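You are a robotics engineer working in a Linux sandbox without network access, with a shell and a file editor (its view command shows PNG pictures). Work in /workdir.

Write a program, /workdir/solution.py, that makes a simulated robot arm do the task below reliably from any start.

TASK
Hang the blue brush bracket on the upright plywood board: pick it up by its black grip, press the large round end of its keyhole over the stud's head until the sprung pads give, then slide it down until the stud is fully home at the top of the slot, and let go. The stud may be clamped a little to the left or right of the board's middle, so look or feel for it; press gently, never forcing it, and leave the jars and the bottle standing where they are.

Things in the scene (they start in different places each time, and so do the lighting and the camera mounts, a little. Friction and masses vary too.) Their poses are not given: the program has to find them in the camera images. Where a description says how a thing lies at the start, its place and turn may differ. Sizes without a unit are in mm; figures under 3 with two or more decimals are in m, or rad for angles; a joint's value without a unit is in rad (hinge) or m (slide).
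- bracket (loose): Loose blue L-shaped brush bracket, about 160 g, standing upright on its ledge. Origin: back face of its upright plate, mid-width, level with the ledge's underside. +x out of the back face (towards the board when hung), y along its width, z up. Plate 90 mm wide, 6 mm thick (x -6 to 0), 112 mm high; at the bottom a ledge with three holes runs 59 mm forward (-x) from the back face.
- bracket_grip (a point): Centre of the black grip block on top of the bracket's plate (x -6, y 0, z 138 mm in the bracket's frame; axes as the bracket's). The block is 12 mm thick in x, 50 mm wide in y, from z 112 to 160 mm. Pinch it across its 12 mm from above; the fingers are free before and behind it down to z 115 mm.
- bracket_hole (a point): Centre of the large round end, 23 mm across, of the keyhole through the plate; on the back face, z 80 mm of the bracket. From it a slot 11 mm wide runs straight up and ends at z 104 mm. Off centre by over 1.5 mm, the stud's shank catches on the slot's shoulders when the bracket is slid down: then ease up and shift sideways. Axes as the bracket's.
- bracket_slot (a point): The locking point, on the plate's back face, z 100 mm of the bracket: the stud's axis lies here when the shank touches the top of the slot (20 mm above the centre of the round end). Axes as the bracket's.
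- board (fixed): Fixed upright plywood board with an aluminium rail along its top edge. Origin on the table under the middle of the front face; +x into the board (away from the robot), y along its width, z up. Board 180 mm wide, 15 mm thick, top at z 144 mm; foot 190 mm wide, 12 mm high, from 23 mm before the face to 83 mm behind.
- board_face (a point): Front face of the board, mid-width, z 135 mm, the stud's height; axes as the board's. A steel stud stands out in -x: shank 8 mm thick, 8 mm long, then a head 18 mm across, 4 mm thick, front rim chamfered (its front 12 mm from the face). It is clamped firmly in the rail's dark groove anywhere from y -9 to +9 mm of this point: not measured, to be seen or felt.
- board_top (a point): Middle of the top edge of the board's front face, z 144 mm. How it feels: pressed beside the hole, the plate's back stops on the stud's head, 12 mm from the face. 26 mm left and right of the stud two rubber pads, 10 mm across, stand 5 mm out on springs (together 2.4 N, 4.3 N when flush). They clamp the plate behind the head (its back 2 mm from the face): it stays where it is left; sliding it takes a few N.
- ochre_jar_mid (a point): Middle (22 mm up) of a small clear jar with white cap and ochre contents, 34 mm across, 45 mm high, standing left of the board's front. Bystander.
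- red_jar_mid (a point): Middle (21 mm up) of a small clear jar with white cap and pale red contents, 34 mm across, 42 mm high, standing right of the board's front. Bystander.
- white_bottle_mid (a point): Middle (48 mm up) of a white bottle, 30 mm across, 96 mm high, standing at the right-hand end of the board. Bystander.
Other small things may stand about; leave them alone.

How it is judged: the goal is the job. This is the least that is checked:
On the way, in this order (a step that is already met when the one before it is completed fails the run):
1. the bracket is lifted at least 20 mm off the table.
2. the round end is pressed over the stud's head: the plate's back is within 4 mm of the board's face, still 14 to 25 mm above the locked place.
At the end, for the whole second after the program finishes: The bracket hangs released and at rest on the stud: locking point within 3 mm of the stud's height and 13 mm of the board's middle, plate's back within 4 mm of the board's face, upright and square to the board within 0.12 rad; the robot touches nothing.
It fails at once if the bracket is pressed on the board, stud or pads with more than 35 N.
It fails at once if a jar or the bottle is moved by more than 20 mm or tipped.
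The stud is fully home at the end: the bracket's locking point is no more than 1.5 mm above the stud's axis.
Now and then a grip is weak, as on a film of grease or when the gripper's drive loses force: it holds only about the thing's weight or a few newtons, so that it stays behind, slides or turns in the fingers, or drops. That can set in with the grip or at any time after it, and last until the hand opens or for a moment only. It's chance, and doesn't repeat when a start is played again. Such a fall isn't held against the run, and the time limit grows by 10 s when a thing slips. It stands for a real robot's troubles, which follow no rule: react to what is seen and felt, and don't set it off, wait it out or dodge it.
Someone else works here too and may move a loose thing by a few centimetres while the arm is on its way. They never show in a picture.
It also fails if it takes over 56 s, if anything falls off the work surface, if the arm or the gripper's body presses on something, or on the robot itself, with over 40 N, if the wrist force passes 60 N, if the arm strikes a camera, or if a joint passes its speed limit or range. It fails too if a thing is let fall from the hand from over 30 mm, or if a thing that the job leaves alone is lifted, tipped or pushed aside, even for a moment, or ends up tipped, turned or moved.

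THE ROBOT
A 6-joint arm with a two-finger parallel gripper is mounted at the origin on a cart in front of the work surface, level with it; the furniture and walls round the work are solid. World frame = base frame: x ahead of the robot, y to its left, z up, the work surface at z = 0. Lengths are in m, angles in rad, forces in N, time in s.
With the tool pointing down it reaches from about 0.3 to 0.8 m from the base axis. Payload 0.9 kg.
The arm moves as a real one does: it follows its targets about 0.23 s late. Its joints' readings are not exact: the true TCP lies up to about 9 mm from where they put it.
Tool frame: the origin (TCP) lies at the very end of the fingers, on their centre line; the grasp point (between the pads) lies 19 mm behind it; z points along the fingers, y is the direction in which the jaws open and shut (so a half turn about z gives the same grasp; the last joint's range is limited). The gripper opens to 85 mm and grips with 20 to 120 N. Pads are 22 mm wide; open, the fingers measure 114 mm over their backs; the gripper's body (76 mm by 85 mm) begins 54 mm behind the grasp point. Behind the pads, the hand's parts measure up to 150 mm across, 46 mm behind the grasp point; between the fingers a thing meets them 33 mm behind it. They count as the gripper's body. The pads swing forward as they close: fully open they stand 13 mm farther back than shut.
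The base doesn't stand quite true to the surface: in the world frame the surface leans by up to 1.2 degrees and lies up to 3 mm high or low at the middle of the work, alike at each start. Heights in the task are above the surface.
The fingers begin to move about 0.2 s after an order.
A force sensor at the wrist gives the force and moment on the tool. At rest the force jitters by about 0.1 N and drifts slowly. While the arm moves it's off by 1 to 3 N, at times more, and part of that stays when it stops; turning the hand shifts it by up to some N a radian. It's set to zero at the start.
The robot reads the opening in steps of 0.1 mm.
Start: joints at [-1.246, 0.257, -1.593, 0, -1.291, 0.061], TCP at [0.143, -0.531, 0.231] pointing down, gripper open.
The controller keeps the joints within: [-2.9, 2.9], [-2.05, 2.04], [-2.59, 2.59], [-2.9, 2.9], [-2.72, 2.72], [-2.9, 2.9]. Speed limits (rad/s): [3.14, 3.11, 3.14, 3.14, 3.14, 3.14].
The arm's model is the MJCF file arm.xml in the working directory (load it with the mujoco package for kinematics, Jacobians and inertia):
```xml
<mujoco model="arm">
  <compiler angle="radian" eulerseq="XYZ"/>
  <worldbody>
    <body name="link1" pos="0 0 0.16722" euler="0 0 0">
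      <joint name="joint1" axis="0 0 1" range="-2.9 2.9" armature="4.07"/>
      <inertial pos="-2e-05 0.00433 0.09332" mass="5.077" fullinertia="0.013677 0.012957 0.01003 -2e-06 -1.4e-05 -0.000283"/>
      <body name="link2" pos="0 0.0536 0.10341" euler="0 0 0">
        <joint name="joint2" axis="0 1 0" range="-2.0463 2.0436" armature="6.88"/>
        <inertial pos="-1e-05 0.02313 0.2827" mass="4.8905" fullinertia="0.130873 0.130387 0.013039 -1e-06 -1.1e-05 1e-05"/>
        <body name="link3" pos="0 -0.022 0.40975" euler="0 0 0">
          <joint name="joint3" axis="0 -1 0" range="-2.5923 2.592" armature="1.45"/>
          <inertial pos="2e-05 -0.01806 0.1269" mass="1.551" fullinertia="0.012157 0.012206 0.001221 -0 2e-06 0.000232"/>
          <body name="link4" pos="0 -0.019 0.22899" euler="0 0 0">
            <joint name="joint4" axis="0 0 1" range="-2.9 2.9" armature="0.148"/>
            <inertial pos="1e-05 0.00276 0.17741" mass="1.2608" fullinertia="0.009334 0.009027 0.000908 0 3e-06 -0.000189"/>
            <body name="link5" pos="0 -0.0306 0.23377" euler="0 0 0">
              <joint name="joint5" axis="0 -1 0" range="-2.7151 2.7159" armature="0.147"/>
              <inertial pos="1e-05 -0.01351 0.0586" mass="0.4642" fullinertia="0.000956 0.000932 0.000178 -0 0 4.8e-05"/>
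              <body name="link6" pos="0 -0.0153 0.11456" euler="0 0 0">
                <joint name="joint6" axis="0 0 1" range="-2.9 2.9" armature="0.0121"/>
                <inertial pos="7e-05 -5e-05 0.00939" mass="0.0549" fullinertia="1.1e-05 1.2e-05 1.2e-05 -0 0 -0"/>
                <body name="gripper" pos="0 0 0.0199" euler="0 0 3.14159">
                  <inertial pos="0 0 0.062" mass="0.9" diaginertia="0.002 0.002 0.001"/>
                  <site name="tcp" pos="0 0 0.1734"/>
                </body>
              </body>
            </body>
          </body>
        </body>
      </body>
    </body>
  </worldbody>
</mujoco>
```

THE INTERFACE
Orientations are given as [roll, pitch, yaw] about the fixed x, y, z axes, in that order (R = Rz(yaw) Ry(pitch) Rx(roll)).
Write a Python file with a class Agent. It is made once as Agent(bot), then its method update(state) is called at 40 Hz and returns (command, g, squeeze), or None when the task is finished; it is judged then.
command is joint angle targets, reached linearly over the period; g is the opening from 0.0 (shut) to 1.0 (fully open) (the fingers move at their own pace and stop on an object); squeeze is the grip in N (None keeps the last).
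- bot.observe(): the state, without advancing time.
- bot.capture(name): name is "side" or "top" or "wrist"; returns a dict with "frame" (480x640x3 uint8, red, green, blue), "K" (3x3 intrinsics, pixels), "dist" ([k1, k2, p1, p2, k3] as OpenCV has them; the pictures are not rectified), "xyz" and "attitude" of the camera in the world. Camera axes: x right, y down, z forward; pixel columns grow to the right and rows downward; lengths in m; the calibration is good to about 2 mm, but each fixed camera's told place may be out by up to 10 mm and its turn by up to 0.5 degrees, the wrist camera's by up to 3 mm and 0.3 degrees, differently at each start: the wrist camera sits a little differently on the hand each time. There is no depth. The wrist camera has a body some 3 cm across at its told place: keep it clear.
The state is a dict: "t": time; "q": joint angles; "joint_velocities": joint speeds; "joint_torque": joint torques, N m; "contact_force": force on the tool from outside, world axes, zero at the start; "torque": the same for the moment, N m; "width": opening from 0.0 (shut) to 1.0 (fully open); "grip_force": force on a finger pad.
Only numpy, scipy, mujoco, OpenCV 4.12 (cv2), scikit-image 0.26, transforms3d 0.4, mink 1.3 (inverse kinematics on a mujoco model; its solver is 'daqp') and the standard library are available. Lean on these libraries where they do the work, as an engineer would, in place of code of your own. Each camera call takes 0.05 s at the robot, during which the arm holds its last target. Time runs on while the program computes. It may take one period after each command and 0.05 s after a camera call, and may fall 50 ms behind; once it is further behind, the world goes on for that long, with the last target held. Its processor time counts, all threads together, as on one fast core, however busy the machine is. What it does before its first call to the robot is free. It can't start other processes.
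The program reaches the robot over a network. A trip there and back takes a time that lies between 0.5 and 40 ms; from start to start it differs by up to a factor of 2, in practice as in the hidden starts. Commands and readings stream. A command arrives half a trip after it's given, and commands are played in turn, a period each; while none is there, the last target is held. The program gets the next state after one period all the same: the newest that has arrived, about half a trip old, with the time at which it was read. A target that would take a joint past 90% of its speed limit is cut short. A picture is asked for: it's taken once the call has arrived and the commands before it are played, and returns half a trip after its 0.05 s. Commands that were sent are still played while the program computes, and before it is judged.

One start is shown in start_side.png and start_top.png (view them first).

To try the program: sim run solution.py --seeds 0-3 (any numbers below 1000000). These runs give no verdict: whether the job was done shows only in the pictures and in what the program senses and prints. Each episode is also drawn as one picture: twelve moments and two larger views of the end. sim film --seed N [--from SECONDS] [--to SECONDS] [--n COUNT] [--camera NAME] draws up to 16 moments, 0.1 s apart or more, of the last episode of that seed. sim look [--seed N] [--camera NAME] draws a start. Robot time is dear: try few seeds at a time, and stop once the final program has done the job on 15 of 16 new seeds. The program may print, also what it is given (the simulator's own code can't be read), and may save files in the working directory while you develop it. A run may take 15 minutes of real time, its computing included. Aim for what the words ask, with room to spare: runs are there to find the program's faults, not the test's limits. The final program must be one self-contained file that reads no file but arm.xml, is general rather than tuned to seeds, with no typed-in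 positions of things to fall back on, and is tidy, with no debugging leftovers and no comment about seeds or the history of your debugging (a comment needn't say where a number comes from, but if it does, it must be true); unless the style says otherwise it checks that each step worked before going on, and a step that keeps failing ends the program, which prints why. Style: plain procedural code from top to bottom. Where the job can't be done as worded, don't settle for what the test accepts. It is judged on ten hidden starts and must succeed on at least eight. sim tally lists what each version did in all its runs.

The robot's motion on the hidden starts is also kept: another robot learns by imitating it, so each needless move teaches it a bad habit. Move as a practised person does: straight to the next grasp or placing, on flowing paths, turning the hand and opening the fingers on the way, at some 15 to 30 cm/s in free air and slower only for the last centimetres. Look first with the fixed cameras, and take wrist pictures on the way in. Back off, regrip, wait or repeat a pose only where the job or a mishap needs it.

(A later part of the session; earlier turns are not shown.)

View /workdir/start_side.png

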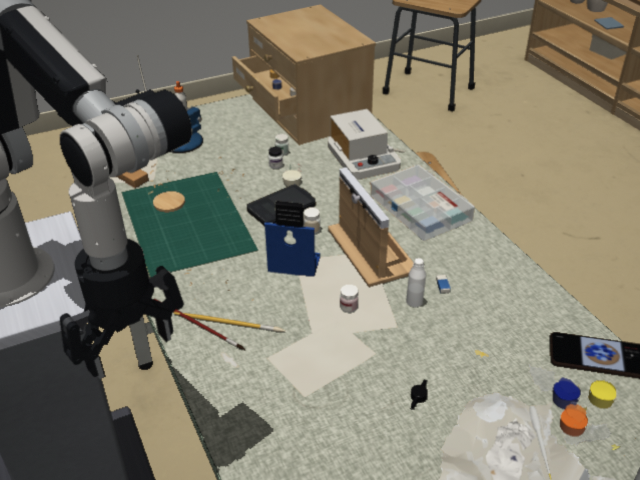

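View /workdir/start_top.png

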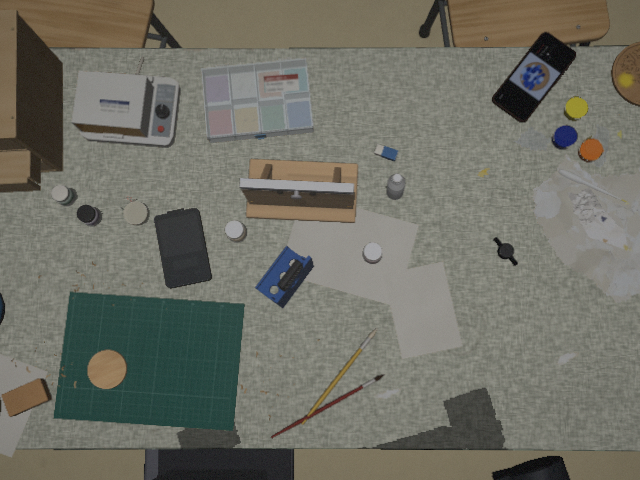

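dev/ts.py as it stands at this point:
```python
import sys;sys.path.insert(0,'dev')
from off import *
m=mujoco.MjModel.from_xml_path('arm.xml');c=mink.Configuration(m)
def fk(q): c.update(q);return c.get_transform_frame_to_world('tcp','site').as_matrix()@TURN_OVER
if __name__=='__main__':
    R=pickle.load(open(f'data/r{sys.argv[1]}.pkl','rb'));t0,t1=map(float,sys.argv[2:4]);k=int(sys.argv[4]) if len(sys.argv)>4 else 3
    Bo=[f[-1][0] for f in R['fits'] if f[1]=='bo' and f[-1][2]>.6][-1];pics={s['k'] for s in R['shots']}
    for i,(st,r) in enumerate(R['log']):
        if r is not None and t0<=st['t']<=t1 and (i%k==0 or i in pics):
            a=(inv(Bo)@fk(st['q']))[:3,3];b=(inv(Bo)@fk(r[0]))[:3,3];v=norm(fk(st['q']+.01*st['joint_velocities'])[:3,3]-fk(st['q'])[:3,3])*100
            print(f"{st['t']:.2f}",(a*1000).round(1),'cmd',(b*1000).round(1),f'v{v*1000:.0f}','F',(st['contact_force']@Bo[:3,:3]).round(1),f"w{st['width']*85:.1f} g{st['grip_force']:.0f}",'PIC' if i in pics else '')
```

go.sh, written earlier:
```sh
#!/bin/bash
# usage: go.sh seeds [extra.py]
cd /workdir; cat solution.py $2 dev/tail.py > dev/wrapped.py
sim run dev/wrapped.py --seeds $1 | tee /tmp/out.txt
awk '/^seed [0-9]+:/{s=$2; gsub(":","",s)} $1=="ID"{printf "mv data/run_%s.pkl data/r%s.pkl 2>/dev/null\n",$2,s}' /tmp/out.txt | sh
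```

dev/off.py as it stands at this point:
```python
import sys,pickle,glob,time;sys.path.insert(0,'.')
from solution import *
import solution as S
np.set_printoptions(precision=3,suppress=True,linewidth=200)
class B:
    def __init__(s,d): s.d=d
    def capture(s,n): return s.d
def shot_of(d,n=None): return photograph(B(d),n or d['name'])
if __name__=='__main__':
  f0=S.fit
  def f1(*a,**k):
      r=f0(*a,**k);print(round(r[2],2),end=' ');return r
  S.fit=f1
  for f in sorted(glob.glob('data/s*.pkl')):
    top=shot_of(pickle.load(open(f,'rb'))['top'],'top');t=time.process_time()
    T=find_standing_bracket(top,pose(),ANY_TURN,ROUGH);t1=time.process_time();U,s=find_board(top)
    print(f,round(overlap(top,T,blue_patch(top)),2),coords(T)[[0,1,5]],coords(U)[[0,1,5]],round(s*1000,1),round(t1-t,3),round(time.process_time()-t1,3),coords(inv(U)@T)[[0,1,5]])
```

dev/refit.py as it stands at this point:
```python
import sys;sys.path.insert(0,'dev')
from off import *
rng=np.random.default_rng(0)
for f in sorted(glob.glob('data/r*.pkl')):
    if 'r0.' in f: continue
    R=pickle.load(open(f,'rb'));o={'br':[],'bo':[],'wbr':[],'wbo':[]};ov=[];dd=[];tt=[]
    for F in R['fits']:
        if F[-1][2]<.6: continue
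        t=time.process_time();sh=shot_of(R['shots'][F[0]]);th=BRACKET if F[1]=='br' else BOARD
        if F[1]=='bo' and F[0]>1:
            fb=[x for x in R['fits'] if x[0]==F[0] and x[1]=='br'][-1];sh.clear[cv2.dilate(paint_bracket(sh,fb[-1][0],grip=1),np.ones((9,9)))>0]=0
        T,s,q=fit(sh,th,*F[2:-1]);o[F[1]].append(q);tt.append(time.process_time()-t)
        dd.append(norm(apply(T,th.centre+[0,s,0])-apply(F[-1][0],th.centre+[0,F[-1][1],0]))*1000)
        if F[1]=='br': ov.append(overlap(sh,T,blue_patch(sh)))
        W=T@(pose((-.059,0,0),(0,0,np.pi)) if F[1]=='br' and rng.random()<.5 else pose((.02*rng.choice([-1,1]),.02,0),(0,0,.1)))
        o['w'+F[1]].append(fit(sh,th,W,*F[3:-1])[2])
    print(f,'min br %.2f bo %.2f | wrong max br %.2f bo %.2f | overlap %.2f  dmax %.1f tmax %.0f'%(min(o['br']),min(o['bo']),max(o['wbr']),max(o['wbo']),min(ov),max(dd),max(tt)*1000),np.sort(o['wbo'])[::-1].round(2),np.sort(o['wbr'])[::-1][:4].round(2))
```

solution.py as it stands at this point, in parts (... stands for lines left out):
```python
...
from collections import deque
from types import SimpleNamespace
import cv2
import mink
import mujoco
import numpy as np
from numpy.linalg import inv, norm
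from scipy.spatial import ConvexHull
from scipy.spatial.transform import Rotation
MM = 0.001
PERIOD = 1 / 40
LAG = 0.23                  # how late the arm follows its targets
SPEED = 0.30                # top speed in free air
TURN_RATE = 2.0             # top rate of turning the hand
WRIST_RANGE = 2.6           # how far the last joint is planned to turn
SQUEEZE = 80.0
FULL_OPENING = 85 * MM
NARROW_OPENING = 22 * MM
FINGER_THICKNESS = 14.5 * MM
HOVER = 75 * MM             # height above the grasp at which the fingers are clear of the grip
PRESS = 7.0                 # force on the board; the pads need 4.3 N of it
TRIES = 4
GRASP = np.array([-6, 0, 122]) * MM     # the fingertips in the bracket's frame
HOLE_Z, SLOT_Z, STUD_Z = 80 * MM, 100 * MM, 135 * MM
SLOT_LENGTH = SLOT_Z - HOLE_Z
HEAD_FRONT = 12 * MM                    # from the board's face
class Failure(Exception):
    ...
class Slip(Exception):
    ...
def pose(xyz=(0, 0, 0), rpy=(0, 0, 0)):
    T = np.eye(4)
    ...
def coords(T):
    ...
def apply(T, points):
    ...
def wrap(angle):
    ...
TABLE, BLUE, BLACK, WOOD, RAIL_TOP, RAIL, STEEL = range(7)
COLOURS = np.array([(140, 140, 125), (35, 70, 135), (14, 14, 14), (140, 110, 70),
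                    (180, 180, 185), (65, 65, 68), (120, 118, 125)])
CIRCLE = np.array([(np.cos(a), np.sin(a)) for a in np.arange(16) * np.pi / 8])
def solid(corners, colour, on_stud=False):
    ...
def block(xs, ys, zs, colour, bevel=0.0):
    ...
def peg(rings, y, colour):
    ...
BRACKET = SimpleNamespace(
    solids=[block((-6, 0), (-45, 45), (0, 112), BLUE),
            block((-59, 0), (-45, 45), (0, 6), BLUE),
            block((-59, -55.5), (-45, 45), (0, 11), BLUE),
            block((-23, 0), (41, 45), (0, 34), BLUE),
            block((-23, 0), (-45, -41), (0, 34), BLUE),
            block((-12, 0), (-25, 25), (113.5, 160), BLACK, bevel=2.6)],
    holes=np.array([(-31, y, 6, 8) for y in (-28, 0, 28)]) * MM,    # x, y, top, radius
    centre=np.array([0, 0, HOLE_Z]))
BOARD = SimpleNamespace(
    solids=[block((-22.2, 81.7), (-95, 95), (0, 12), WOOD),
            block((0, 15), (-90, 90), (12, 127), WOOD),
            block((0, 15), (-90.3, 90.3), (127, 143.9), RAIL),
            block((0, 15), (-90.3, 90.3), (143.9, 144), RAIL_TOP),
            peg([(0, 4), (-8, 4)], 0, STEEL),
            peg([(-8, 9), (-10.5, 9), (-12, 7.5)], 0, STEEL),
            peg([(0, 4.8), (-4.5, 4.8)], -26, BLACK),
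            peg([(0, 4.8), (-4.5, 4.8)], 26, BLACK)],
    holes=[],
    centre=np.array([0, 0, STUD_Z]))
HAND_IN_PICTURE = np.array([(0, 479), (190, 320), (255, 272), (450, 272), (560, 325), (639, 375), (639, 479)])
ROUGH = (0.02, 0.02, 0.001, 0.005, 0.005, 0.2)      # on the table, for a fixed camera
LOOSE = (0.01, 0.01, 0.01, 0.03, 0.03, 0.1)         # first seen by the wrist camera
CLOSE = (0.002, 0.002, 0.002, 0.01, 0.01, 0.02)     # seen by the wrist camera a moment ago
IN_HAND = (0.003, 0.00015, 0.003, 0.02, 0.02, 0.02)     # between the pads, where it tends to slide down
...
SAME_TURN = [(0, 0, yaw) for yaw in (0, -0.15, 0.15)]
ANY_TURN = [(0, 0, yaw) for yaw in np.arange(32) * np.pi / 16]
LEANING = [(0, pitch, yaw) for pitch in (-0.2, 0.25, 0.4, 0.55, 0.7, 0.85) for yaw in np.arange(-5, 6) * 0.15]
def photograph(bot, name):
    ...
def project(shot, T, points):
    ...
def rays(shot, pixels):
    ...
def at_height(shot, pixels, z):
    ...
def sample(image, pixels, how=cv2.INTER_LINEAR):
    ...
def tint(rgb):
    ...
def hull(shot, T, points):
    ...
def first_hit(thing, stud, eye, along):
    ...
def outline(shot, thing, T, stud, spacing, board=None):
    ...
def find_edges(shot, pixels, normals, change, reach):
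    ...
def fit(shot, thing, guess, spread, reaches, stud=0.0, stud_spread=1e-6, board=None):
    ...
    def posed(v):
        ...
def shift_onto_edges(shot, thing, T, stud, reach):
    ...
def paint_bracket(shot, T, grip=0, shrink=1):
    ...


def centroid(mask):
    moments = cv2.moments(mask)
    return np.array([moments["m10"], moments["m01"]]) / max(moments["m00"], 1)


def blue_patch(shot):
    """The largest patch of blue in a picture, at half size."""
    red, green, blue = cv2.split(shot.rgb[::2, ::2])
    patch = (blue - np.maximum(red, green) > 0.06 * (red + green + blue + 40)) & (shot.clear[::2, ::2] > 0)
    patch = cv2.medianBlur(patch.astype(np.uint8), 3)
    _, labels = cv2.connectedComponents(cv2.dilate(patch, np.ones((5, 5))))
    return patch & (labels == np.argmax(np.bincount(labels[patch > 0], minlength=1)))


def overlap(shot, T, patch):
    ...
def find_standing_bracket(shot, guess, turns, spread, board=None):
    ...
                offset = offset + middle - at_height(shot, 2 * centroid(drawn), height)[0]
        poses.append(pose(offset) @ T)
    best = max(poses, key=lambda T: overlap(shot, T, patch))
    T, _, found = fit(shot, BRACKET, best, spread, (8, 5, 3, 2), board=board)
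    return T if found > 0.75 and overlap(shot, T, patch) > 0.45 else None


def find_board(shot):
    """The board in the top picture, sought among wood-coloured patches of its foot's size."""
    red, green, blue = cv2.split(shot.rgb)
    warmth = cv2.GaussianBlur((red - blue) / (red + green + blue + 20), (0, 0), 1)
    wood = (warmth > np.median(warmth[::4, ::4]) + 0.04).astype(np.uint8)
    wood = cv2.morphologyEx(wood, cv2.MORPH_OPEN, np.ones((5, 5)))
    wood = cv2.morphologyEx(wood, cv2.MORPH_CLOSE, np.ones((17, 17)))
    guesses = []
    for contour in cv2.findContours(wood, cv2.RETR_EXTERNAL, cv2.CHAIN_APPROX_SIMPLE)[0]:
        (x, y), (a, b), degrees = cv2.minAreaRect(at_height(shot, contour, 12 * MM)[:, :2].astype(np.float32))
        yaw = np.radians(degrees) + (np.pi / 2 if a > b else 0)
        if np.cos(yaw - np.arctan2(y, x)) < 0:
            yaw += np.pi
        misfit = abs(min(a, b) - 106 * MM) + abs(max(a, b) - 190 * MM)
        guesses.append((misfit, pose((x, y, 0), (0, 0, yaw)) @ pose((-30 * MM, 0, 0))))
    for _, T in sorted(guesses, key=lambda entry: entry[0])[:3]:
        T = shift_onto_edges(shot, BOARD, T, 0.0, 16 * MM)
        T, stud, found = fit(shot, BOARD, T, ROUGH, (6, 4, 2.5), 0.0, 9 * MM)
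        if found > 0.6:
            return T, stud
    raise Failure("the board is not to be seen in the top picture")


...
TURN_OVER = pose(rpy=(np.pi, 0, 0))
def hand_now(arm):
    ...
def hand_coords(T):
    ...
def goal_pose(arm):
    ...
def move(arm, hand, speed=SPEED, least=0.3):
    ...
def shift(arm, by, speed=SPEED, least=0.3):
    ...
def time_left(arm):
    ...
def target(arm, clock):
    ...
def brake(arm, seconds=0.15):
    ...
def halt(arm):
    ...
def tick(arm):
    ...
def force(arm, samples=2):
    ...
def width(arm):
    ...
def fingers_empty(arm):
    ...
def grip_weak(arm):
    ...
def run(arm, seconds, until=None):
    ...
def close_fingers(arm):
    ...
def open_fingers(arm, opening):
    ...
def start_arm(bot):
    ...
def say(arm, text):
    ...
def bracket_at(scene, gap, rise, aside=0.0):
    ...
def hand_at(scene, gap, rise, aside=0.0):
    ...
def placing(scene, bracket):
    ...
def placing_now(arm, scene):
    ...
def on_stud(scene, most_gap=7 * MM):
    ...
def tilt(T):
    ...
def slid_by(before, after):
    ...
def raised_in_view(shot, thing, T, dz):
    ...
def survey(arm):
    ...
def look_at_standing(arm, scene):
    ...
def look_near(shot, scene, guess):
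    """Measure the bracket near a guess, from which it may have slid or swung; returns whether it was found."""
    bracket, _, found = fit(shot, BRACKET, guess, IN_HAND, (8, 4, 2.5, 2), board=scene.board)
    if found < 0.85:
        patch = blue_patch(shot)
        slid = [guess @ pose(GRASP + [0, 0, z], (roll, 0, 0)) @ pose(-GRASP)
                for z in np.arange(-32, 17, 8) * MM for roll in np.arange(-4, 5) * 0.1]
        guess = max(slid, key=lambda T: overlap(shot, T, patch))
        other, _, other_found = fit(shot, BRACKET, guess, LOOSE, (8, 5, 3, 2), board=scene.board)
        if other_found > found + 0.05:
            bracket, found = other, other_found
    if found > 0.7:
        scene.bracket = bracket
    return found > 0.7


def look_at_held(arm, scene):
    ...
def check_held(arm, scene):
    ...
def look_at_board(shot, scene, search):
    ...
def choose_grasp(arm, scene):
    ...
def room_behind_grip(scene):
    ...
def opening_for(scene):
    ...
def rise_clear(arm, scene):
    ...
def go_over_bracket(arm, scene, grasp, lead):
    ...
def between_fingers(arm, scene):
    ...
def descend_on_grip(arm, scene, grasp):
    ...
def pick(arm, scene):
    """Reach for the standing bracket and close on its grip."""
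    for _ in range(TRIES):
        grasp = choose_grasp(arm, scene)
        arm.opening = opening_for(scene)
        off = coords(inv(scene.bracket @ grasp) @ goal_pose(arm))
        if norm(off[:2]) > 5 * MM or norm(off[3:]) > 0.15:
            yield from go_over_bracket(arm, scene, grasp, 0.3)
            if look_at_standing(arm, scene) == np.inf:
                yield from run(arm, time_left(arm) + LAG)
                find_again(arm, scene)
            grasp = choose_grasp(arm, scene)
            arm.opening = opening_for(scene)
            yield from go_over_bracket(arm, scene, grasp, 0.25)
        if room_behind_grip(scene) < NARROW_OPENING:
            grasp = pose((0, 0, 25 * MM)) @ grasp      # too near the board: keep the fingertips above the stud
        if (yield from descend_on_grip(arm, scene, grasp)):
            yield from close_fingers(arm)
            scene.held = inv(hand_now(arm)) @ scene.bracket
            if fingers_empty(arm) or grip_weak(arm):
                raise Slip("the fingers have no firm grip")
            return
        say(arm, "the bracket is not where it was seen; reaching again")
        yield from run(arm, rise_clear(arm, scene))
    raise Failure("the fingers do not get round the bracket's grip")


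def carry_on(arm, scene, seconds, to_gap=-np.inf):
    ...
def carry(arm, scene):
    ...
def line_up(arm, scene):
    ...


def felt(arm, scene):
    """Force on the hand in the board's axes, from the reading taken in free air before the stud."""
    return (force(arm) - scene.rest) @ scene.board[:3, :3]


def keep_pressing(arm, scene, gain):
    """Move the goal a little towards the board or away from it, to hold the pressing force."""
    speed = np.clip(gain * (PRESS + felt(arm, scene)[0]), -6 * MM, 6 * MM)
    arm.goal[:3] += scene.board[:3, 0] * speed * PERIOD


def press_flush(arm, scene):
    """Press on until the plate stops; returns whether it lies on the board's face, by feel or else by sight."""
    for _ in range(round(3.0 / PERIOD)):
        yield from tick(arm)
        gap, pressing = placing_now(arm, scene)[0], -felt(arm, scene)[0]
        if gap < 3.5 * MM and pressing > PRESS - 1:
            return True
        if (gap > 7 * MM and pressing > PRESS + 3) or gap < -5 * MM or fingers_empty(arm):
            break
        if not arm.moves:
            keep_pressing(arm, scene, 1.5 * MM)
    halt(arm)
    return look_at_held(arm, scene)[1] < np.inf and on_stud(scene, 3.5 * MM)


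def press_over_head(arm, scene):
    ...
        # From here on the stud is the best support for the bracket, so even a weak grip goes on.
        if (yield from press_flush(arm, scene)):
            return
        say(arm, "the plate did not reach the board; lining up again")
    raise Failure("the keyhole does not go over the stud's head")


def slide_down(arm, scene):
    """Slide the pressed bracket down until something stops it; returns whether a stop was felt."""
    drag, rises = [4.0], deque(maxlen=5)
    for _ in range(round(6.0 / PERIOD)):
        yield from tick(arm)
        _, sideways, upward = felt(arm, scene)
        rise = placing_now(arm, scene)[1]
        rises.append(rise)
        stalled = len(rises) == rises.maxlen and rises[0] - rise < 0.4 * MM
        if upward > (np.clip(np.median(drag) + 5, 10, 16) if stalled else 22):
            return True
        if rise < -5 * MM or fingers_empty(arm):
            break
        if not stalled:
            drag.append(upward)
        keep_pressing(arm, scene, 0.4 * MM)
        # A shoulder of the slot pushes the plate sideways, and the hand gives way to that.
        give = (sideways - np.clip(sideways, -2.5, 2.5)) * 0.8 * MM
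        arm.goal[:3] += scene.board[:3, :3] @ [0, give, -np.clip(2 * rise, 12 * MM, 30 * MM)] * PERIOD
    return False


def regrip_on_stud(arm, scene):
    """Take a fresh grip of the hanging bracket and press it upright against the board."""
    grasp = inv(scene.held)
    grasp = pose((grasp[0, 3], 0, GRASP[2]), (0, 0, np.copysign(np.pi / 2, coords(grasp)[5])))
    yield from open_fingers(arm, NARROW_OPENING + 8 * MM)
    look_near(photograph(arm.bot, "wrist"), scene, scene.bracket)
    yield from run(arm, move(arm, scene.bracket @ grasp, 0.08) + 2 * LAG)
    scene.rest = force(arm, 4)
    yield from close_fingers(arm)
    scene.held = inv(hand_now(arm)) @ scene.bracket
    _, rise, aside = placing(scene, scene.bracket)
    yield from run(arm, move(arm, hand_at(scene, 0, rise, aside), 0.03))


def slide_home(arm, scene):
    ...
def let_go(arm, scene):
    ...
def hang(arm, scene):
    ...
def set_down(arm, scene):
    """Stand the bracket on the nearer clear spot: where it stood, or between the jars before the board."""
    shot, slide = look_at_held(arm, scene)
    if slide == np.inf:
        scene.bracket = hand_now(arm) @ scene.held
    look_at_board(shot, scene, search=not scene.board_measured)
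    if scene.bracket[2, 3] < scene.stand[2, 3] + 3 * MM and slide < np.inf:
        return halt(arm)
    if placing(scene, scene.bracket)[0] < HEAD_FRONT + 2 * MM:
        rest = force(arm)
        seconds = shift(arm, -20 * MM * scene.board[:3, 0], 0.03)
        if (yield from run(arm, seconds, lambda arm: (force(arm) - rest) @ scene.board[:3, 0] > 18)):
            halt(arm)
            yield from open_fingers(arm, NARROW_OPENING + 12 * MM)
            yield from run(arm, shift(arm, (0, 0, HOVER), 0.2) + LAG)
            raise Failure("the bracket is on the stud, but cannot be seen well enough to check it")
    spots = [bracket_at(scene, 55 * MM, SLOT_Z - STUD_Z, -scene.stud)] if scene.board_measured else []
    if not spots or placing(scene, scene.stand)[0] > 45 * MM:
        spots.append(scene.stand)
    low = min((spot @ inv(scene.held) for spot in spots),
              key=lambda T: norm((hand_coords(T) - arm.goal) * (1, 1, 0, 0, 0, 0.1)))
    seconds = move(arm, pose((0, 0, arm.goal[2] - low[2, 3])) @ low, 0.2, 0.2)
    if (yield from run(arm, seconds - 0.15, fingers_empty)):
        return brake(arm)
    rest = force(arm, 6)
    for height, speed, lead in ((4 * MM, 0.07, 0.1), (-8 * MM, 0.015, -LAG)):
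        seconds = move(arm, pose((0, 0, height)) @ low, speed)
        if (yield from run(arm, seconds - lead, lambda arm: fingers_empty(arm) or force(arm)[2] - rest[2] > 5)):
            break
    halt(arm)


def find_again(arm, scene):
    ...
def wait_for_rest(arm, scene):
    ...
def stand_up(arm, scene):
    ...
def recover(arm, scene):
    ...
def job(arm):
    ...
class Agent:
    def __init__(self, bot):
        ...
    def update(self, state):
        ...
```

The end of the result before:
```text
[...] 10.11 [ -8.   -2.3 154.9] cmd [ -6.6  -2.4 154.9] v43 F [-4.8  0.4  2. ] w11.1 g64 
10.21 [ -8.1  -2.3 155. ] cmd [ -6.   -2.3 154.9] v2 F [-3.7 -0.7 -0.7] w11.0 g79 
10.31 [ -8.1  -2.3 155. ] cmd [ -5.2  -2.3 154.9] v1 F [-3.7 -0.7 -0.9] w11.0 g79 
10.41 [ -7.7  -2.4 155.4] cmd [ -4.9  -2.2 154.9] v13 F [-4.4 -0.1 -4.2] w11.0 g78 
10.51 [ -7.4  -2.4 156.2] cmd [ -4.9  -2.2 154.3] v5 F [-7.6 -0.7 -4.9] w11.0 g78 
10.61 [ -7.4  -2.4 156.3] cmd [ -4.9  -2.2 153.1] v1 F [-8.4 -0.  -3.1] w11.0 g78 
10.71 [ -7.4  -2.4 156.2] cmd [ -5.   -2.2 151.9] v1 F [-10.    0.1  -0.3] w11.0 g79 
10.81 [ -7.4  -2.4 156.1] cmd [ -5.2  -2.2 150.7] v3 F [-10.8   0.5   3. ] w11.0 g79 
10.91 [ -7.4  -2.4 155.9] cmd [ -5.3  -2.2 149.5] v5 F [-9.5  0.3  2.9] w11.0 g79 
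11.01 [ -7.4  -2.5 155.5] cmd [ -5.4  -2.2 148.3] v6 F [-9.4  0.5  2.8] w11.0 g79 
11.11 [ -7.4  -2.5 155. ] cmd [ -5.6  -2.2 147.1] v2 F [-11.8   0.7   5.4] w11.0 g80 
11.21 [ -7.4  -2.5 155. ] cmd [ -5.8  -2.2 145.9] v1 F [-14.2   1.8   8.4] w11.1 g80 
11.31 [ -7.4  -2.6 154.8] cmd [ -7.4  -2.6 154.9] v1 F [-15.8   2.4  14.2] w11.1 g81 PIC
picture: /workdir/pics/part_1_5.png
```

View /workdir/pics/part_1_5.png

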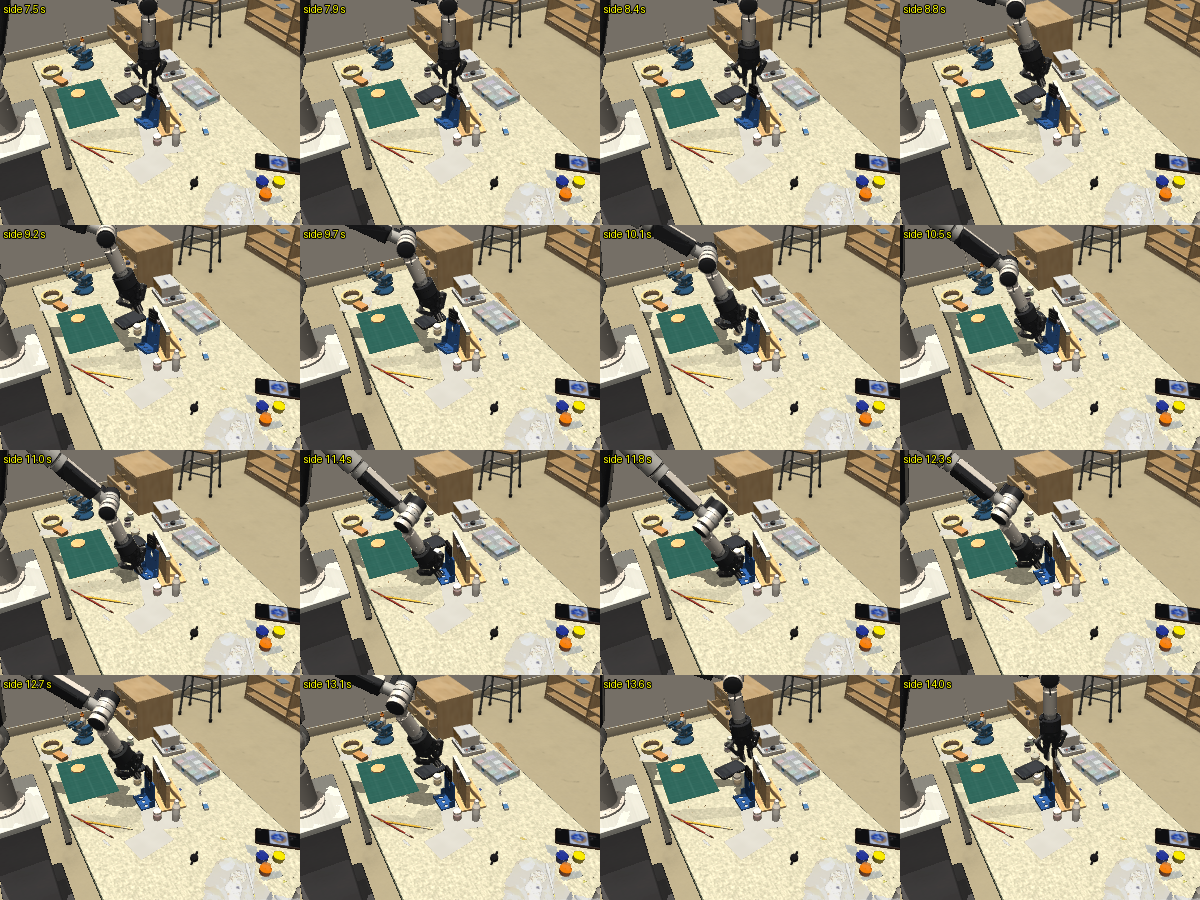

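```bash
cd /workdir; python - <<'E'
s=open('solution.py').read()
def rep(a,b):
    global s
    assert s.count(a)==1,(a,s.count(a)); s=s.replace(a,b)
rep("""    if scene.bracket[2, 3] < scene.stand[2, 3] + 3 * MM and slide < np.inf:
        return halt(arm)
""","""    if scene.bracket[2, 3] < scene.stand[2, 3] + 3 * MM and slide > 4 * MM:
        return      # it has stayed on the table
""")
rep("""        arm.opening = opening_for(scene)
        off = coords(inv(scene.bracket @ grasp) @ goal_pose(arm))
        if norm(off[:2]) > 5 * MM or norm(off[3:]) > 0.15:
""","""        off = coords(inv(scene.bracket @ grasp) @ goal_pose(arm))
        if norm(off[:2]) > 5 * MM or norm(off[3:]) > 0.15:
            arm.opening = opening_for(scene)
""")
rep('''def keep_pressing(arm, scene, gain):
    """Move the goal a little towards the board or away from it, to hold the pressing force."""
    speed = np.clip(gain * (PRESS + felt(arm, scene)[0]), -6 * MM, 6 * MM)
''','''def keep_pressing(arm, scene, newtons, gain):
    """Move the goal a little towards the board or away from it, to hold this pressing force."""
    speed = np.clip(gain * (newtons + felt(arm, scene)[0]), -6 * MM, 6 * MM)
''')
rep("keep_pressing(arm, scene, 1.5 * MM)","keep_pressing(arm, scene, PRESS, 1.5 * MM)")
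a=s.index("def slide_down");b=s.index("def regrip_on_stud")
s=s[:a]+'''def slide_down(arm, scene):
    """Slide the pressed bracket down until something stops it; returns whether a stop was felt."""
    drag, rises = [4.0], deque(maxlen=5)
    for _ in range(round(6.0 / PERIOD)):
        yield from tick(arm)
        _, sideways, upward = felt(arm, scene)
        rise = placing_now(arm, scene)[1]
        rises.append(rise)
        stalled = len(rises) == rises.maxlen and rises[0] - rise < 0.4 * MM
        stop = np.clip(np.median(drag) + 4, 7, 13) if rise < 5 * MM else 13
        if upward > (stop if stalled else 18):
            return True
        if rise < -4 * MM or fingers_empty(arm):
            break
        if not stalled:
            drag.append(upward)
        # Once the plate is behind the head it need not be pressed flush. A shoulder of the slot
        # pushes the plate sideways, and the hand gives way to that.
        keep_pressing(arm, scene, PRESS if rise > SLOT_LENGTH - 5 * MM else PRESS - 2.5, 0.7 * MM)
        give = (sideways - np.clip(sideways, -2.5, 2.5)) * 0.8 * MM
        arm.goal[:3] += scene.board[:3, :3] @ [0, give, -np.clip(1.8 * rise, 9 * MM, 30 * MM)] * PERIOD
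    return False


'''+s[b:]
a=s.index("def blue_patch");b=s.index("def find_board")
s=s[:a]+'''def blue_patches(shot):
    """The large patches of blue in a picture, at half size, the largest first."""
    red, green, blue = cv2.split(shot.rgb[::2, ::2])
    mask = (blue - np.maximum(red, green) > 0.06 * (red + green + blue + 40)) & (shot.clear[::2, ::2] > 0)
    mask = cv2.medianBlur(mask.astype(np.uint8), 3)
    _, labels = cv2.connectedComponents(cv2.dilate(mask, np.ones((5, 5))))
    areas = np.bincount(labels[mask > 0], minlength=1)
    return [mask & (labels == k) for k in np.argsort(-areas)[:3] if areas[k] > max(areas.max() / 3, 50)]


def overlap(shot, T, patch):
    drawn = paint_bracket(shot, T, shrink=2)
    return np.count_nonzero(drawn & patch) / max(np.count_nonzero(drawn | patch), 1)


def find_standing_bracket(shot, guess, turns, spread, board=None):
    """The bracket standing at one of these turns (roll, pitch, yaw) from the guess; None if it isn't seen so."""
    height = guess[2, 3] + 20 * MM
    for patch in blue_patches(shot):
        middle = at_height(shot, 2 * centroid(patch), height)[0]
        offset = (middle - apply(guess, np.array([-20, 0, 20]) * MM)) * (1, 1, 0)
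        poses = []
        for turn in turns:
            T = guess @ pose(rpy=turn)
            for _ in range(2):      # shift the silhouette onto the patch
                drawn = paint_bracket(shot, pose(offset) @ T, shrink=2)
                if drawn.any():
                    offset = offset + middle - at_height(shot, 2 * centroid(drawn), height)[0]
            poses.append(pose(offset) @ T)
        best = max(poses, key=lambda T: overlap(shot, T, patch))
        T, _, found = fit(shot, BRACKET, best, spread, (8, 5, 3, 2), board=board)
        if found > 0.75 and overlap(shot, T, patch) > 0.45:
            return T
    return None


'''+s[b:]
rep("""    if found < 0.85:
        patch = blue_patch(shot)
""","""    for patch in blue_patches(shot)[:1] if found < 0.85 else []:
""")
open('solution.py','w').write(s)
E
sed -i 's/blue_patch(top)/blue_patches(top)[0]/' dev/off.py; sed -i 's/blue_patch(sh)/blue_patches(sh)[0]/' dev/refit.py
dev/go.sh 11-14 | grep -v "drawn\|printed"; python dev/ts.py 12 0 13 4 | cut -c1-110
```

```text
seed 11: ran (12.73 s)
  peaks (forces smoothed over 0.04 s; joint_speed as a share of its limit): {'wrist_N': 12.46, 'joint_speed': 0.63}
      3.5 s     .pick -> None fk [165.9 -33.6  48.3] held [  -6.4   -0.4  122.1    0.3   -0.4 1572.3]
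      6.3 s     .carry -> None fk [94.5 25.3 -2.7] held [  -5.8   -0.3  122.1    3.2   -1.9 1573.8]
      8.6 s     .press_flush -> True fk [ 0.9 19.8 -0.1] held [  -6.    -0.4  122.     0.3   -1.9 1575.1] F [-6.3 -0.3  1.8]
     10.1 s     .slide_down -> True fk [ 1.  -1.5  0.1] held [  -6.    -0.4  122.     0.3   -1.9 1575.1] F [-7.6  0.9  9.6]
     11.4 s  the bracket hangs, seen 2.8 mm from the face and -1.2 mm from home
    ID 8993 found 1br1.00 1bo0.95 2br0.93 3br0.99 4br1.00 5br0.98 6br0.99 6bo0.90 7br0.99 7bo0.96 8br0.99 9br0.95
seed 12: ran (11.6 s)
  peaks (forces smoothed over 0.04 s; joint_speed as a share of its limit): {'wrist_N': 14.28, 'joint_speed': 0.54}
      3.7 s     .pick -> None fk [ 96.4 -29.4 -64.8] held [  -6.     0.2  122.4   -1.3   -0.3 1571.8]
      5.6 s     .carry -> None fk [73.7 29.5 -0.6] held [  -4.8    0.3  122.4   -2.2    1.9 1572.8]
      7.6 s     .press_flush -> True fk [ 0.9 19.8  0. ] held [  -4.8    0.2  122.4   -1.5    1.  1574.5] F [-6.1  0.2  1.8]
      9.0 s     .slide_down -> True fk [ 0.9 -0.2 -0.1] held [  -4.8    0.2  122.4   -1.5    1.  1574.5] F [-8.1  0.2 10.2]
     10.3 s  the bracket hangs, seen 3.0 mm from the face and +0.2 mm from home
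    ID 53677 found 1br1.00 1bo0.97 2br1.00 3br1.00 4br1.00 5br0.98 5bo0.90 6br0.99 6bo0.96 7br0.98 7bo0.97 8br0.98 9br0.97
seed 13: ran (13.04 s)
  peaks (forces smoothed over 0.04 s; joint_speed as a share of its limit): {'wrist_N': 14.46, 'joint_speed': 0.59}; upsets: ['bracket was moved 32 mm at 1.6 s']
      3.9 s     .pick -> None fk [228.4 -28.9 -21.4] held [  -5.7    0.9  122.2    1.1   -0.7 1568.8]
      6.8 s     .carry -> None fk [80.4 27.   7.2] held [  -6.3    0.6  122.2    0.5    1.1 1571.9]
      8.9 s     .press_flush -> True fk [ 0.2 19.8 -0.1] held [  -6.3    0.5  122.2    1.2   -0.8 1572.5] F [-6.   0.1  2.6]
     10.4 s     .slide_down -> True fk [ 0.4 -1.4 -0.1] held [  -6.3    0.5  122.2    1.2   -0.8 1572.5] F [-7.6  0.7 11.1]
     11.7 s  the bracket hangs, seen 2.1 mm from the face and -1.2 mm from home
    ID 17033 found 1br0.99 1bo0.99 2br1.00 3br1.00 4br1.00 5br0.97 6br0.94 6bo0.95 7br0.96 7bo0.93 8br0.95 9br0.99
seed 14: ran (13.05 s)
  peaks (forces smoothed over 0.04 s; joint_speed as a share of its limit): {'wrist_N': 13.53, 'joint_speed': 0.63}
      3.6 s     .pick -> None fk [227.3 -30.3  69.8] held [  -6.2    0.1  122.3    0.4   -0.3 1570.9]
      6.8 s     .carry -> None fk [89.  26.7 13.7] held [  -5.5   -0.2  122.3   -1.    -2.2 1571.7]
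      9.0 s     .press_flush -> True fk [ 0.2 19.9 -0.1] held [  -5.6   -0.4  122.3   -1.3   -4.6 1572.5] F [-6.3 -0.7  1.4]
     10.4 s     .slide_down -> True fk [ 0.2 -0.1  0. ] held [  -5.6   -0.4  122.3   -1.3   -4.6 1572.5] F [-8.  -0.6 10.1]
     11.7 s  the bracket hangs, seen 2.2 mm from the face and -0.3 mm from home
    ID 23993 found 1br1.00 1bo0.98 2br0.99 3br1.00 4br1.00 5br0.98 6br0.93 6bo0.86 7br0.94 7bo0.96 8br0.91 9br0.99
4 run
0.06 [-391.6 -344.8  225.4] cmd [-391.5 -344.7  225.4] v1 F [-0.1  0.  -0. ] w85.0 g0 PIC
0.22 [-391.6 -344.8  225.4] cmd [-389.2 -342.3  225.1] v1 F [-0.  -0.1 -0.1] w85.0 g0 
0.32 [-391.5 -344.7  225.4] cmd [-383.8 -337.   224.4] v4 F [-0.3 -0.3 -0.2] w85.0 g0 
0.42 [-389.7 -343.8  225.4] cmd [-375.6 -328.6  223.5] v38 F [-0.2 -0.2 -0.4] w85.0 g0 
0.52 [-385.3 -339.8  224.9] cmd [-364.6 -317.6  222.1] v80 F [-0.7 -0.9  0.1] w85.0 g0 
0.62 [-378.5 -332.5  223.9] cmd [-351.2 -304.   220.5] v116 F [-1.5  0.   0.6] w85.0 g0 
0.72 [-369.  -322.8  222.8] cmd [-335.5 -288.1  218.7] v154 F [-1.2 -0.3 -0.1] w85.0 g0 
0.82 [-357.1 -310.9  221.5] cmd [-317.9 -270.4  216.6] v186 F [-1.1  1.2  0.1] w85.0 g0 
0.92 [-342.9 -296.9  220. ] cmd [-298.9 -251.2  214.3] v213 F [-0.4 -1.3  1.2] w85.0 g0 
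1.02 [-326.7 -281.   218.1] cmd [-278.7 -230.9  211.9] v241 F [-1.9  1.4 -0.5] w85.0 g0 
1.12 [-308.9 -263.3  216.1] cmd [-257.9 -209.9  209.4] v263 F [-1.2 -1.7 -0.2] w85.0 g0 
1.22 [-289.8 -244.4  213.9] cmd [-236.9 -188.6  206.9] v278 F [-0.8 -1.8 -1.3] w85.0 g0 
1.32 [-269.8 -224.4  211.9] cmd [-216.1 -167.7  204.4] v287 F [ 1.4 -0.7  0.2] w85.0 g0 
1.42 [-249.3 -204.   211.3] cmd [-196.  -147.4  202. ] v291 F [ 0.4 -0.4 -0.2] w85.0 g0 
1.52 [-230.1 -182.5  208.3] cmd [-177.  -128.2  199.7] v287 F [-0.8  1.2  0.8] w85.0 g0 
1.62 [-210.8 -161.9  205.2] cmd [-159.6 -110.5  197.6] v282 F [-1.2 -1.8 -0. ] w85.0 g0 
1.72 [-191.5 -142.4  202.9] cmd [-144.   -94.8  195.7] v269 F [ 0.1 -2.1 -0.5] w85.0 g0 
1.82 [-173.5 -124.   200.8] cmd [-130.6  -81.3  194.1] v248 F [ 0.5 -1.1  0.4] w85.0 g0 
1.92 [-157.2 -107.2  198.8] cmd [-119.7  -70.3  192.8] v222 F [-0.3 -0.1 -0.5] w85.0 g0 
1.97 [-149.7  -99.5  197.9] cmd [-115.3  -65.9  192.3] v209 F [-0.2  0.7  0.7] w85.0 g0 PIC
2.08 [-134.6  -84.   196. ] cmd [-111.1  -62.3  192.2] v158 F [ 2.6 -0.2  1. ] w85.0 g0 
2.18 [-125.   -75.   194.6] cmd [-104.2  -57.8  188.9] v115 F [ 1.3 -0.7 -0.1] w85.0 g0 
2.28 [-117.1  -68.   192.9] cmd [-100.7  -56.1  180.4] v106 F [ 0.7 -1.7  0.1] w85.0 g0 
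2.38 [-109.9  -62.4  189.4] cmd [-100.5  -56.   167.1] v92 F [ 1.6 -0.7  0.1] w85.0 g0 
2.43 [-106.9  -60.3  186.6] cmd [-100.5  -56.   159.7] v88 F [ 0.2 -1.3 -1.4] w85.0 g0 PIC
2.54 [-101.4  -58.4  179.4] cmd [-100.5  -56.1  152.3] v86 F [ 1.  -0.8  0.3] w85.0 g0 
2.64 [-100.5  -57.4  170.1] cmd [-100.9  -56.3  138.1] v104 F [-0.  -0.   0.1] w85.0 g0 
2.74 [-100.3  -57.   158.8] cmd [-101.   -56.4  127. ] v123 F [ 0.  -1.  -0.1] w85.0 g0 
2.84 [-100.5  -56.8  146.5] cmd [-100.9  -56.4  120.7] v121 F [ 0.5 -0.3 -0.1] w85.0 g0 
2.92 [-100.8  -56.7  138. ] cmd [-100.9  -56.4  119.6] v103 F [ 0.5 -0.3 -0.5] w85.0 g0 PIC
3.01 [-101.   -56.5  129.9] cmd [-100.9  -56.4  119.7] v70 F [ 0.7 -1.2 -1.1] w85.0 g0 
3.11 [-101.   -56.5  124.7] cmd [-100.9  -56.4  120.3] v34 F [ 0.4 -0.6 -0.5] w85.0 g0 
3.21 [-100.9  -56.5  122.4] cmd [-100.9  -56.4  120.6] v15 F [ 0.4 -1.  -0.2] w84.4 g0 
3.31 [-100.8  -56.5  121.6] cmd [-100.9  -56.4  120.6] v4 F [ 0.2 -0.7  0.3] w71.7 g0 
3.41 [-100.8  -56.5  121.3] cmd [-100.9  -56.4  120.6] v2 F [ 0.3 -0.7  0.2] w57.5 g0 
3.51 [-100.8  -56.5  121.1] cmd [-100.9  -56.4  120.6] v4 F [ 0.1 -0.8  0.2] w42.4 g0 
3.61 [-100.8  -56.5  121. ] cmd [-100.9  -56.4  120.6] v2 F [ 0.4 -0.6  0.1] w26.8 g0 
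3.71 [-100.8  -56.5  121. ] cmd [-100.9  -56.4  120.6] v21 F [ 0.9 -4.4 -0.2] w11.3 g50 
3.81 [-100.7  -56.5  121. ] cmd [-100.9  -56.5  126.8] v3 F [ 0.5 -0.5  0.5] w11.0 g80 
3.91 [-100.7  -56.5  121. ] cmd [-100.7  -56.6  142.8] v2 F [ 0.5 -0.4  0.7] w11.0 g80 
4.01 [-103.3  -55.6  122.1] cmd [-100.5  -56.8  162.5] v61 F [ 0.8  0.1 -2.8] w11.0 g80 
4.11 [-103.4  -55.4  132.8] cmd [-100.3  -57.   178.1] v161 F [ 0.1  0.3 -2.3] w11.0 g80 
4.16 [-102.3  -55.8  141.3] cmd [-100.2  -56.9  182.4] v182 F [ 0.3 -0.5 -2.7] w11.0 g80 PIC
4.28 [-100.1  -56.6  161. ] cmd [-100.3  -56.5  183.6] v139 F [-0.1 -0.6 -1.7] w11.0 g80 
4.38 [-99.8 -56.8 171.7] cmd [-100.5  -54.5  183.6] v81 F [ 0.6 -0.4 -1.9] w11.0 g80 
4.47 [-100.2  -56.5  177.4] cmd [-101.   -50.9  183.7] v40 F [ 0.7 -0.6 -1.7] w11.0 g80 
4.58 [-101.   -56.   180.2] cmd [-101.6  -46.   183.7] v25 F [ 0.8 -1.3 -1.5] w11.0 g80 
4.67 [-101.1  -53.8  182.2] cmd [-102.3  -40.1  183.8] v35 F [ 0.7 -0.5 -2.3] w11.0 g80 
4.78 [-100.2  -50.3  184.4] cmd [-103.2  -33.5  183.9] v47 F [ 1.7 -0.3 -1.7] w11.0 g80 
4.88 [-100.1  -45.5  185.5] cmd [-104.   -26.6  183.9] v56 F [ 1.2 -0.3 -1.3] w11.0 g80 
4.97 [-100.9  -39.5  185.6] cmd [-104.4  -19.8  184. ] v64 F [ 1.8 -0.7 -1.5] w11.0 g80 
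5.08 [-101.6  -32.8  185.8] cmd [-101.   -13.4  183.7] v70 F [ 1.2 -1.5 -2.7] w11.0 g80 
5.17 [-101.6  -25.9  185.9] cmd [-94.   -7.9 183.2] v68 F [ 0.6  1.3 -1.9] w11.0 g80 
5.28 [-99.7 -19.2 186. ] cmd [-84.6  -3.6 182.5] v70 F [ 2.3  0.2 -1.7] w11.0 g80 
5.38 [-96.  -12.9 186.4] cmd [-74.3  -0.6 181.7] v84 F [ 0.7  1.2 -2.3] w11.0 g80 
5.47 [-88.4  -7.9 186.5] cmd [-64.7   0.8 181. ] v93 F [-0.2 -1.1 -1.1] w11.0 g80 
5.58 [-79.8  -4.3 185.8] cmd [-57.4   0.9 180.5] v93 F [ 1.6  0.6 -2.3] w11.0 g80 
5.60 [-77.6  -3.6 185.5] cmd [-56.    0.8 180.3] v94 F [ 2.  -0.4 -2.9] w11.0 g80 PIC
5.73 [-67.   -1.1 184.4] cmd [-51.6   0.5 179.9] v67 F [ 1.8  0.1 -3.2] w11.0 g80 
5.83 [-61.1  -0.5 183.5] cmd [-45.5  -0.4 179. ] v59 F [ 2.7  0.1 -1.5] w11.0 g80 
5.93 [-55.2  -0.3 182.2] cmd [-37.8  -1.6 177.8] v61 F [ 2.4  1.2 -1.7] w11.0 g80 
6.03 [-49.   -0.6 180.6] cmd [-30.8  -2.7 176.8] v68 F [ 1.9  0.7 -2. ] w11.0 g80 
6.13 [-42.1  -1.3 179.1] cmd [-26.5  -3.3 176.1] v70 F [ 1.4 -0.2 -1.3] w11.0 g80 
6.16 [-40.4  -1.5 178.7] cmd [-26.   -3.4 176. ] v68 F [ 1.7 -0.3 -1.4] w11.0 g80 PIC
6.30 [-32.5  -2.5 176.8] cmd [-25.5  -3.5 176. ] v42 F [ 1.8  0.6 -2.2] w11.0 g80 
6.40 [-29.4  -2.9 176.2] cmd [-24.1  -3.5 176. ] v25 F [ 2.5  0.4 -2.3] w11.0 g80 
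6.50 [-27.2  -3.2 176.3] cmd [-21.8  -3.6 176. ] v21 F [ 1.7  0.2 -2.2] w11.0 g80 
6.60 [-25.2  -3.4 176.4] cmd [-18.6  -3.6 176. ] v21 F [ 2.   0.3 -2.2] w11.0 g80 
6.70 [-22.9  -3.5 176.4] cmd [-15.2  -3.6 176. ] v26 F [ 1.7  0.4 -1.4] w11.0 g80 
6.80 [-20.1  -3.5 176.2] cmd [-11.8  -3.6 176. ] v29 F [ 2.2  1.2 -1.6] w11.0 g80 
6.90 [-17.1  -3.5 176.1] cmd [ -8.7  -3.6 176. ] v31 F [ 1.7  1.3 -1.8] w11.0 g80 
7.00 [-13.9  -3.5 176. ] cmd [ -6.3  -3.6 176. ] v33 F [ 2.2  1.2 -1.8] w11.0 g80 
7.10 [-10.9  -3.5 175.9] cmd [ -4.8  -3.6 176. ] v27 F [ 2.2  0.7 -1.6] w11.0 g80 
7.20 [ -9.3  -3.6 175.8] cmd [ -4.4  -3.6 176. ] v21 F [-1.4  0.5  0.2] w11.0 g80 
7.30 [ -7.4  -3.6 175.8] cmd [ -3.9  -3.6 176. ] v15 F [-1.9  0.6  0.1] w11.0 g80 
7.40 [ -6.1  -3.6 175.8] cmd [ -3.4  -3.6 176. ] v9 F [-1.9  1.   0.1] w11.0 g80 
7.50 [ -5.3  -3.6 175.8] cmd [ -3.   -3.6 176. ] v1 F [-3.4  1.   0.2] w11.0 g80 
7.60 [ -5.2  -3.6 175.8] cmd [ -2.9  -3.6 175.2] v3 F [-4.7  0.9  1.3] w11.0 g80 
7.70 [ -5.1  -3.6 175.8] cmd [ -2.9  -3.6 172.2] v2 F [-5.8  1.   2.8] w11.0 g80 
7.80 [ -5.1  -3.6 175.3] cmd [ -3.   -3.6 169.2] v6 F [-5.4  0.9  3.2] w11.0 g80 
7.90 [ -5.1  -3.6 174.2] cmd [ -3.   -3.6 166.2] v12 F [-5.8  0.6  2.9] w11.0 g80 
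8.00 [ -4.9  -3.7 172.9] cmd [ -3.2  -3.6 163.2] v15 F [-9.5  1.2  4.7] w11.0 g80 
8.10 [ -4.9  -3.8 170.6] cmd [ -3.6  -3.6 160.4] v29 F [-10.6   0.9   4.3] w11.0 g80 
8.20 [ -5.   -3.8 167.7] cmd [ -4.2  -3.6 158.1] v27 F [-9.1  0.7  3.7] w11.0 g80 
8.30 [ -5.   -3.8 165. ] cmd [ -4.6  -3.6 156.3] v24 F [-9.3 -0.2  4.1] w11.0 g81 
8.40 [ -5.1  -3.8 162.7] cmd [ -5.1  -3.6 155. ] v22 F [-8.4  0.3  4.4] w11.0 g81 
8.50 [ -5.2  -3.8 160.7] cmd [ -5.5  -3.6 154. ] v18 F [-7.3  0.8  3.7] w11.0 g80 
8.60 [ -5.2  -3.7 159.1] cmd [ -5.8  -3.6 153.1] v15 F [-6.8  0.4  3.5] w11.0 g80 
8.70 [ -5.3  -3.7 157.9] cmd [ -6.1  -3.6 152.2] v12 F [-5.7  0.4  3.4] w11.0 g80 
8.80 [ -5.3  -3.7 156.8] cmd [ -6.3  -3.6 151.3] v10 F [-5.   0.5  2.9] w11.0 g80 
8.90 [ -5.3  -3.7 155.9] cmd [ -6.5  -3.6 150.4] v5 F [-5.4  0.4  5.4] w11.0 g81 
9.00 [ -5.3  -3.7 155.8] cmd [ -5.3  -3.7 155.8] v3 F [-6.5  1.  11. ] w11.0 g81 PIC
9.17 [ -5.3  -3.7 155.7] cmd [ -5.3  -3.7 155.8] v1 F [-6.6  1.6 11.8] w11.0 g81 
9.27 [ -5.4  -3.7 155.7] cmd [ -5.3  -3.7 155.8] v1 F [-4.7  1.6 10.6] w11.0 g81 
9.37 [ -5.2  -3.7 155.7] cmd [ -5.3  -3.7 155.8] v1 F [2.  0.4 0. ] w21.8 g0 
9.47 [ -5.2  -3.7 155.8] cmd [ -5.3  -3.7 161. ] v2 F [2.  0.4 0.3] w33.8 g0 
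9.57 [ -4.7  -3.8 156.2] cmd [ -5.1  -3.8 175.2] v17 F [ 2.   0.7 -0.1] w33.9 g0 
9.67 [ -5.2  -3.7 158.7] cmd [ -4.9  -4.  194.4] v50 F [ 2.2  0.7 -0.7] w33.9 g0 
9.77 [ -5.4  -3.8 168.1] cmd [ -4.7  -4.2 213.3] v139 F [ 2.2  0.3 -1.5] w33.9 g0 
9.87 [ -4.7  -4.1 184.4] cmd [ -4.5  -4.3 226.6] v180 F [2.4 0.5 0.2] w33.9 g0 
9.97 [ -3.9  -4.3 201.7] cmd [ -4.5  -4.4 230.8] v158 F [2.9 0.4 0.4] w33.9 g0 
9.99 [ -3.8  -4.4 205.6] cmd [ -4.5  -4.4 230.8] v151 F [2.2 0.4 1. ] w33.9 g0 PIC
10.13 [ -3.8  -4.5 221. ] cmd [ -4.5  -4.4 230.8] v68 F [2.4 0.6 0.1] w33.9 g0 
10.23 [ -4.2  -4.5 225.8] cmd [ -4.5  -4.4 230.8] v33 F [ 2.5  0.5 -0.6] w33.9 g0
```

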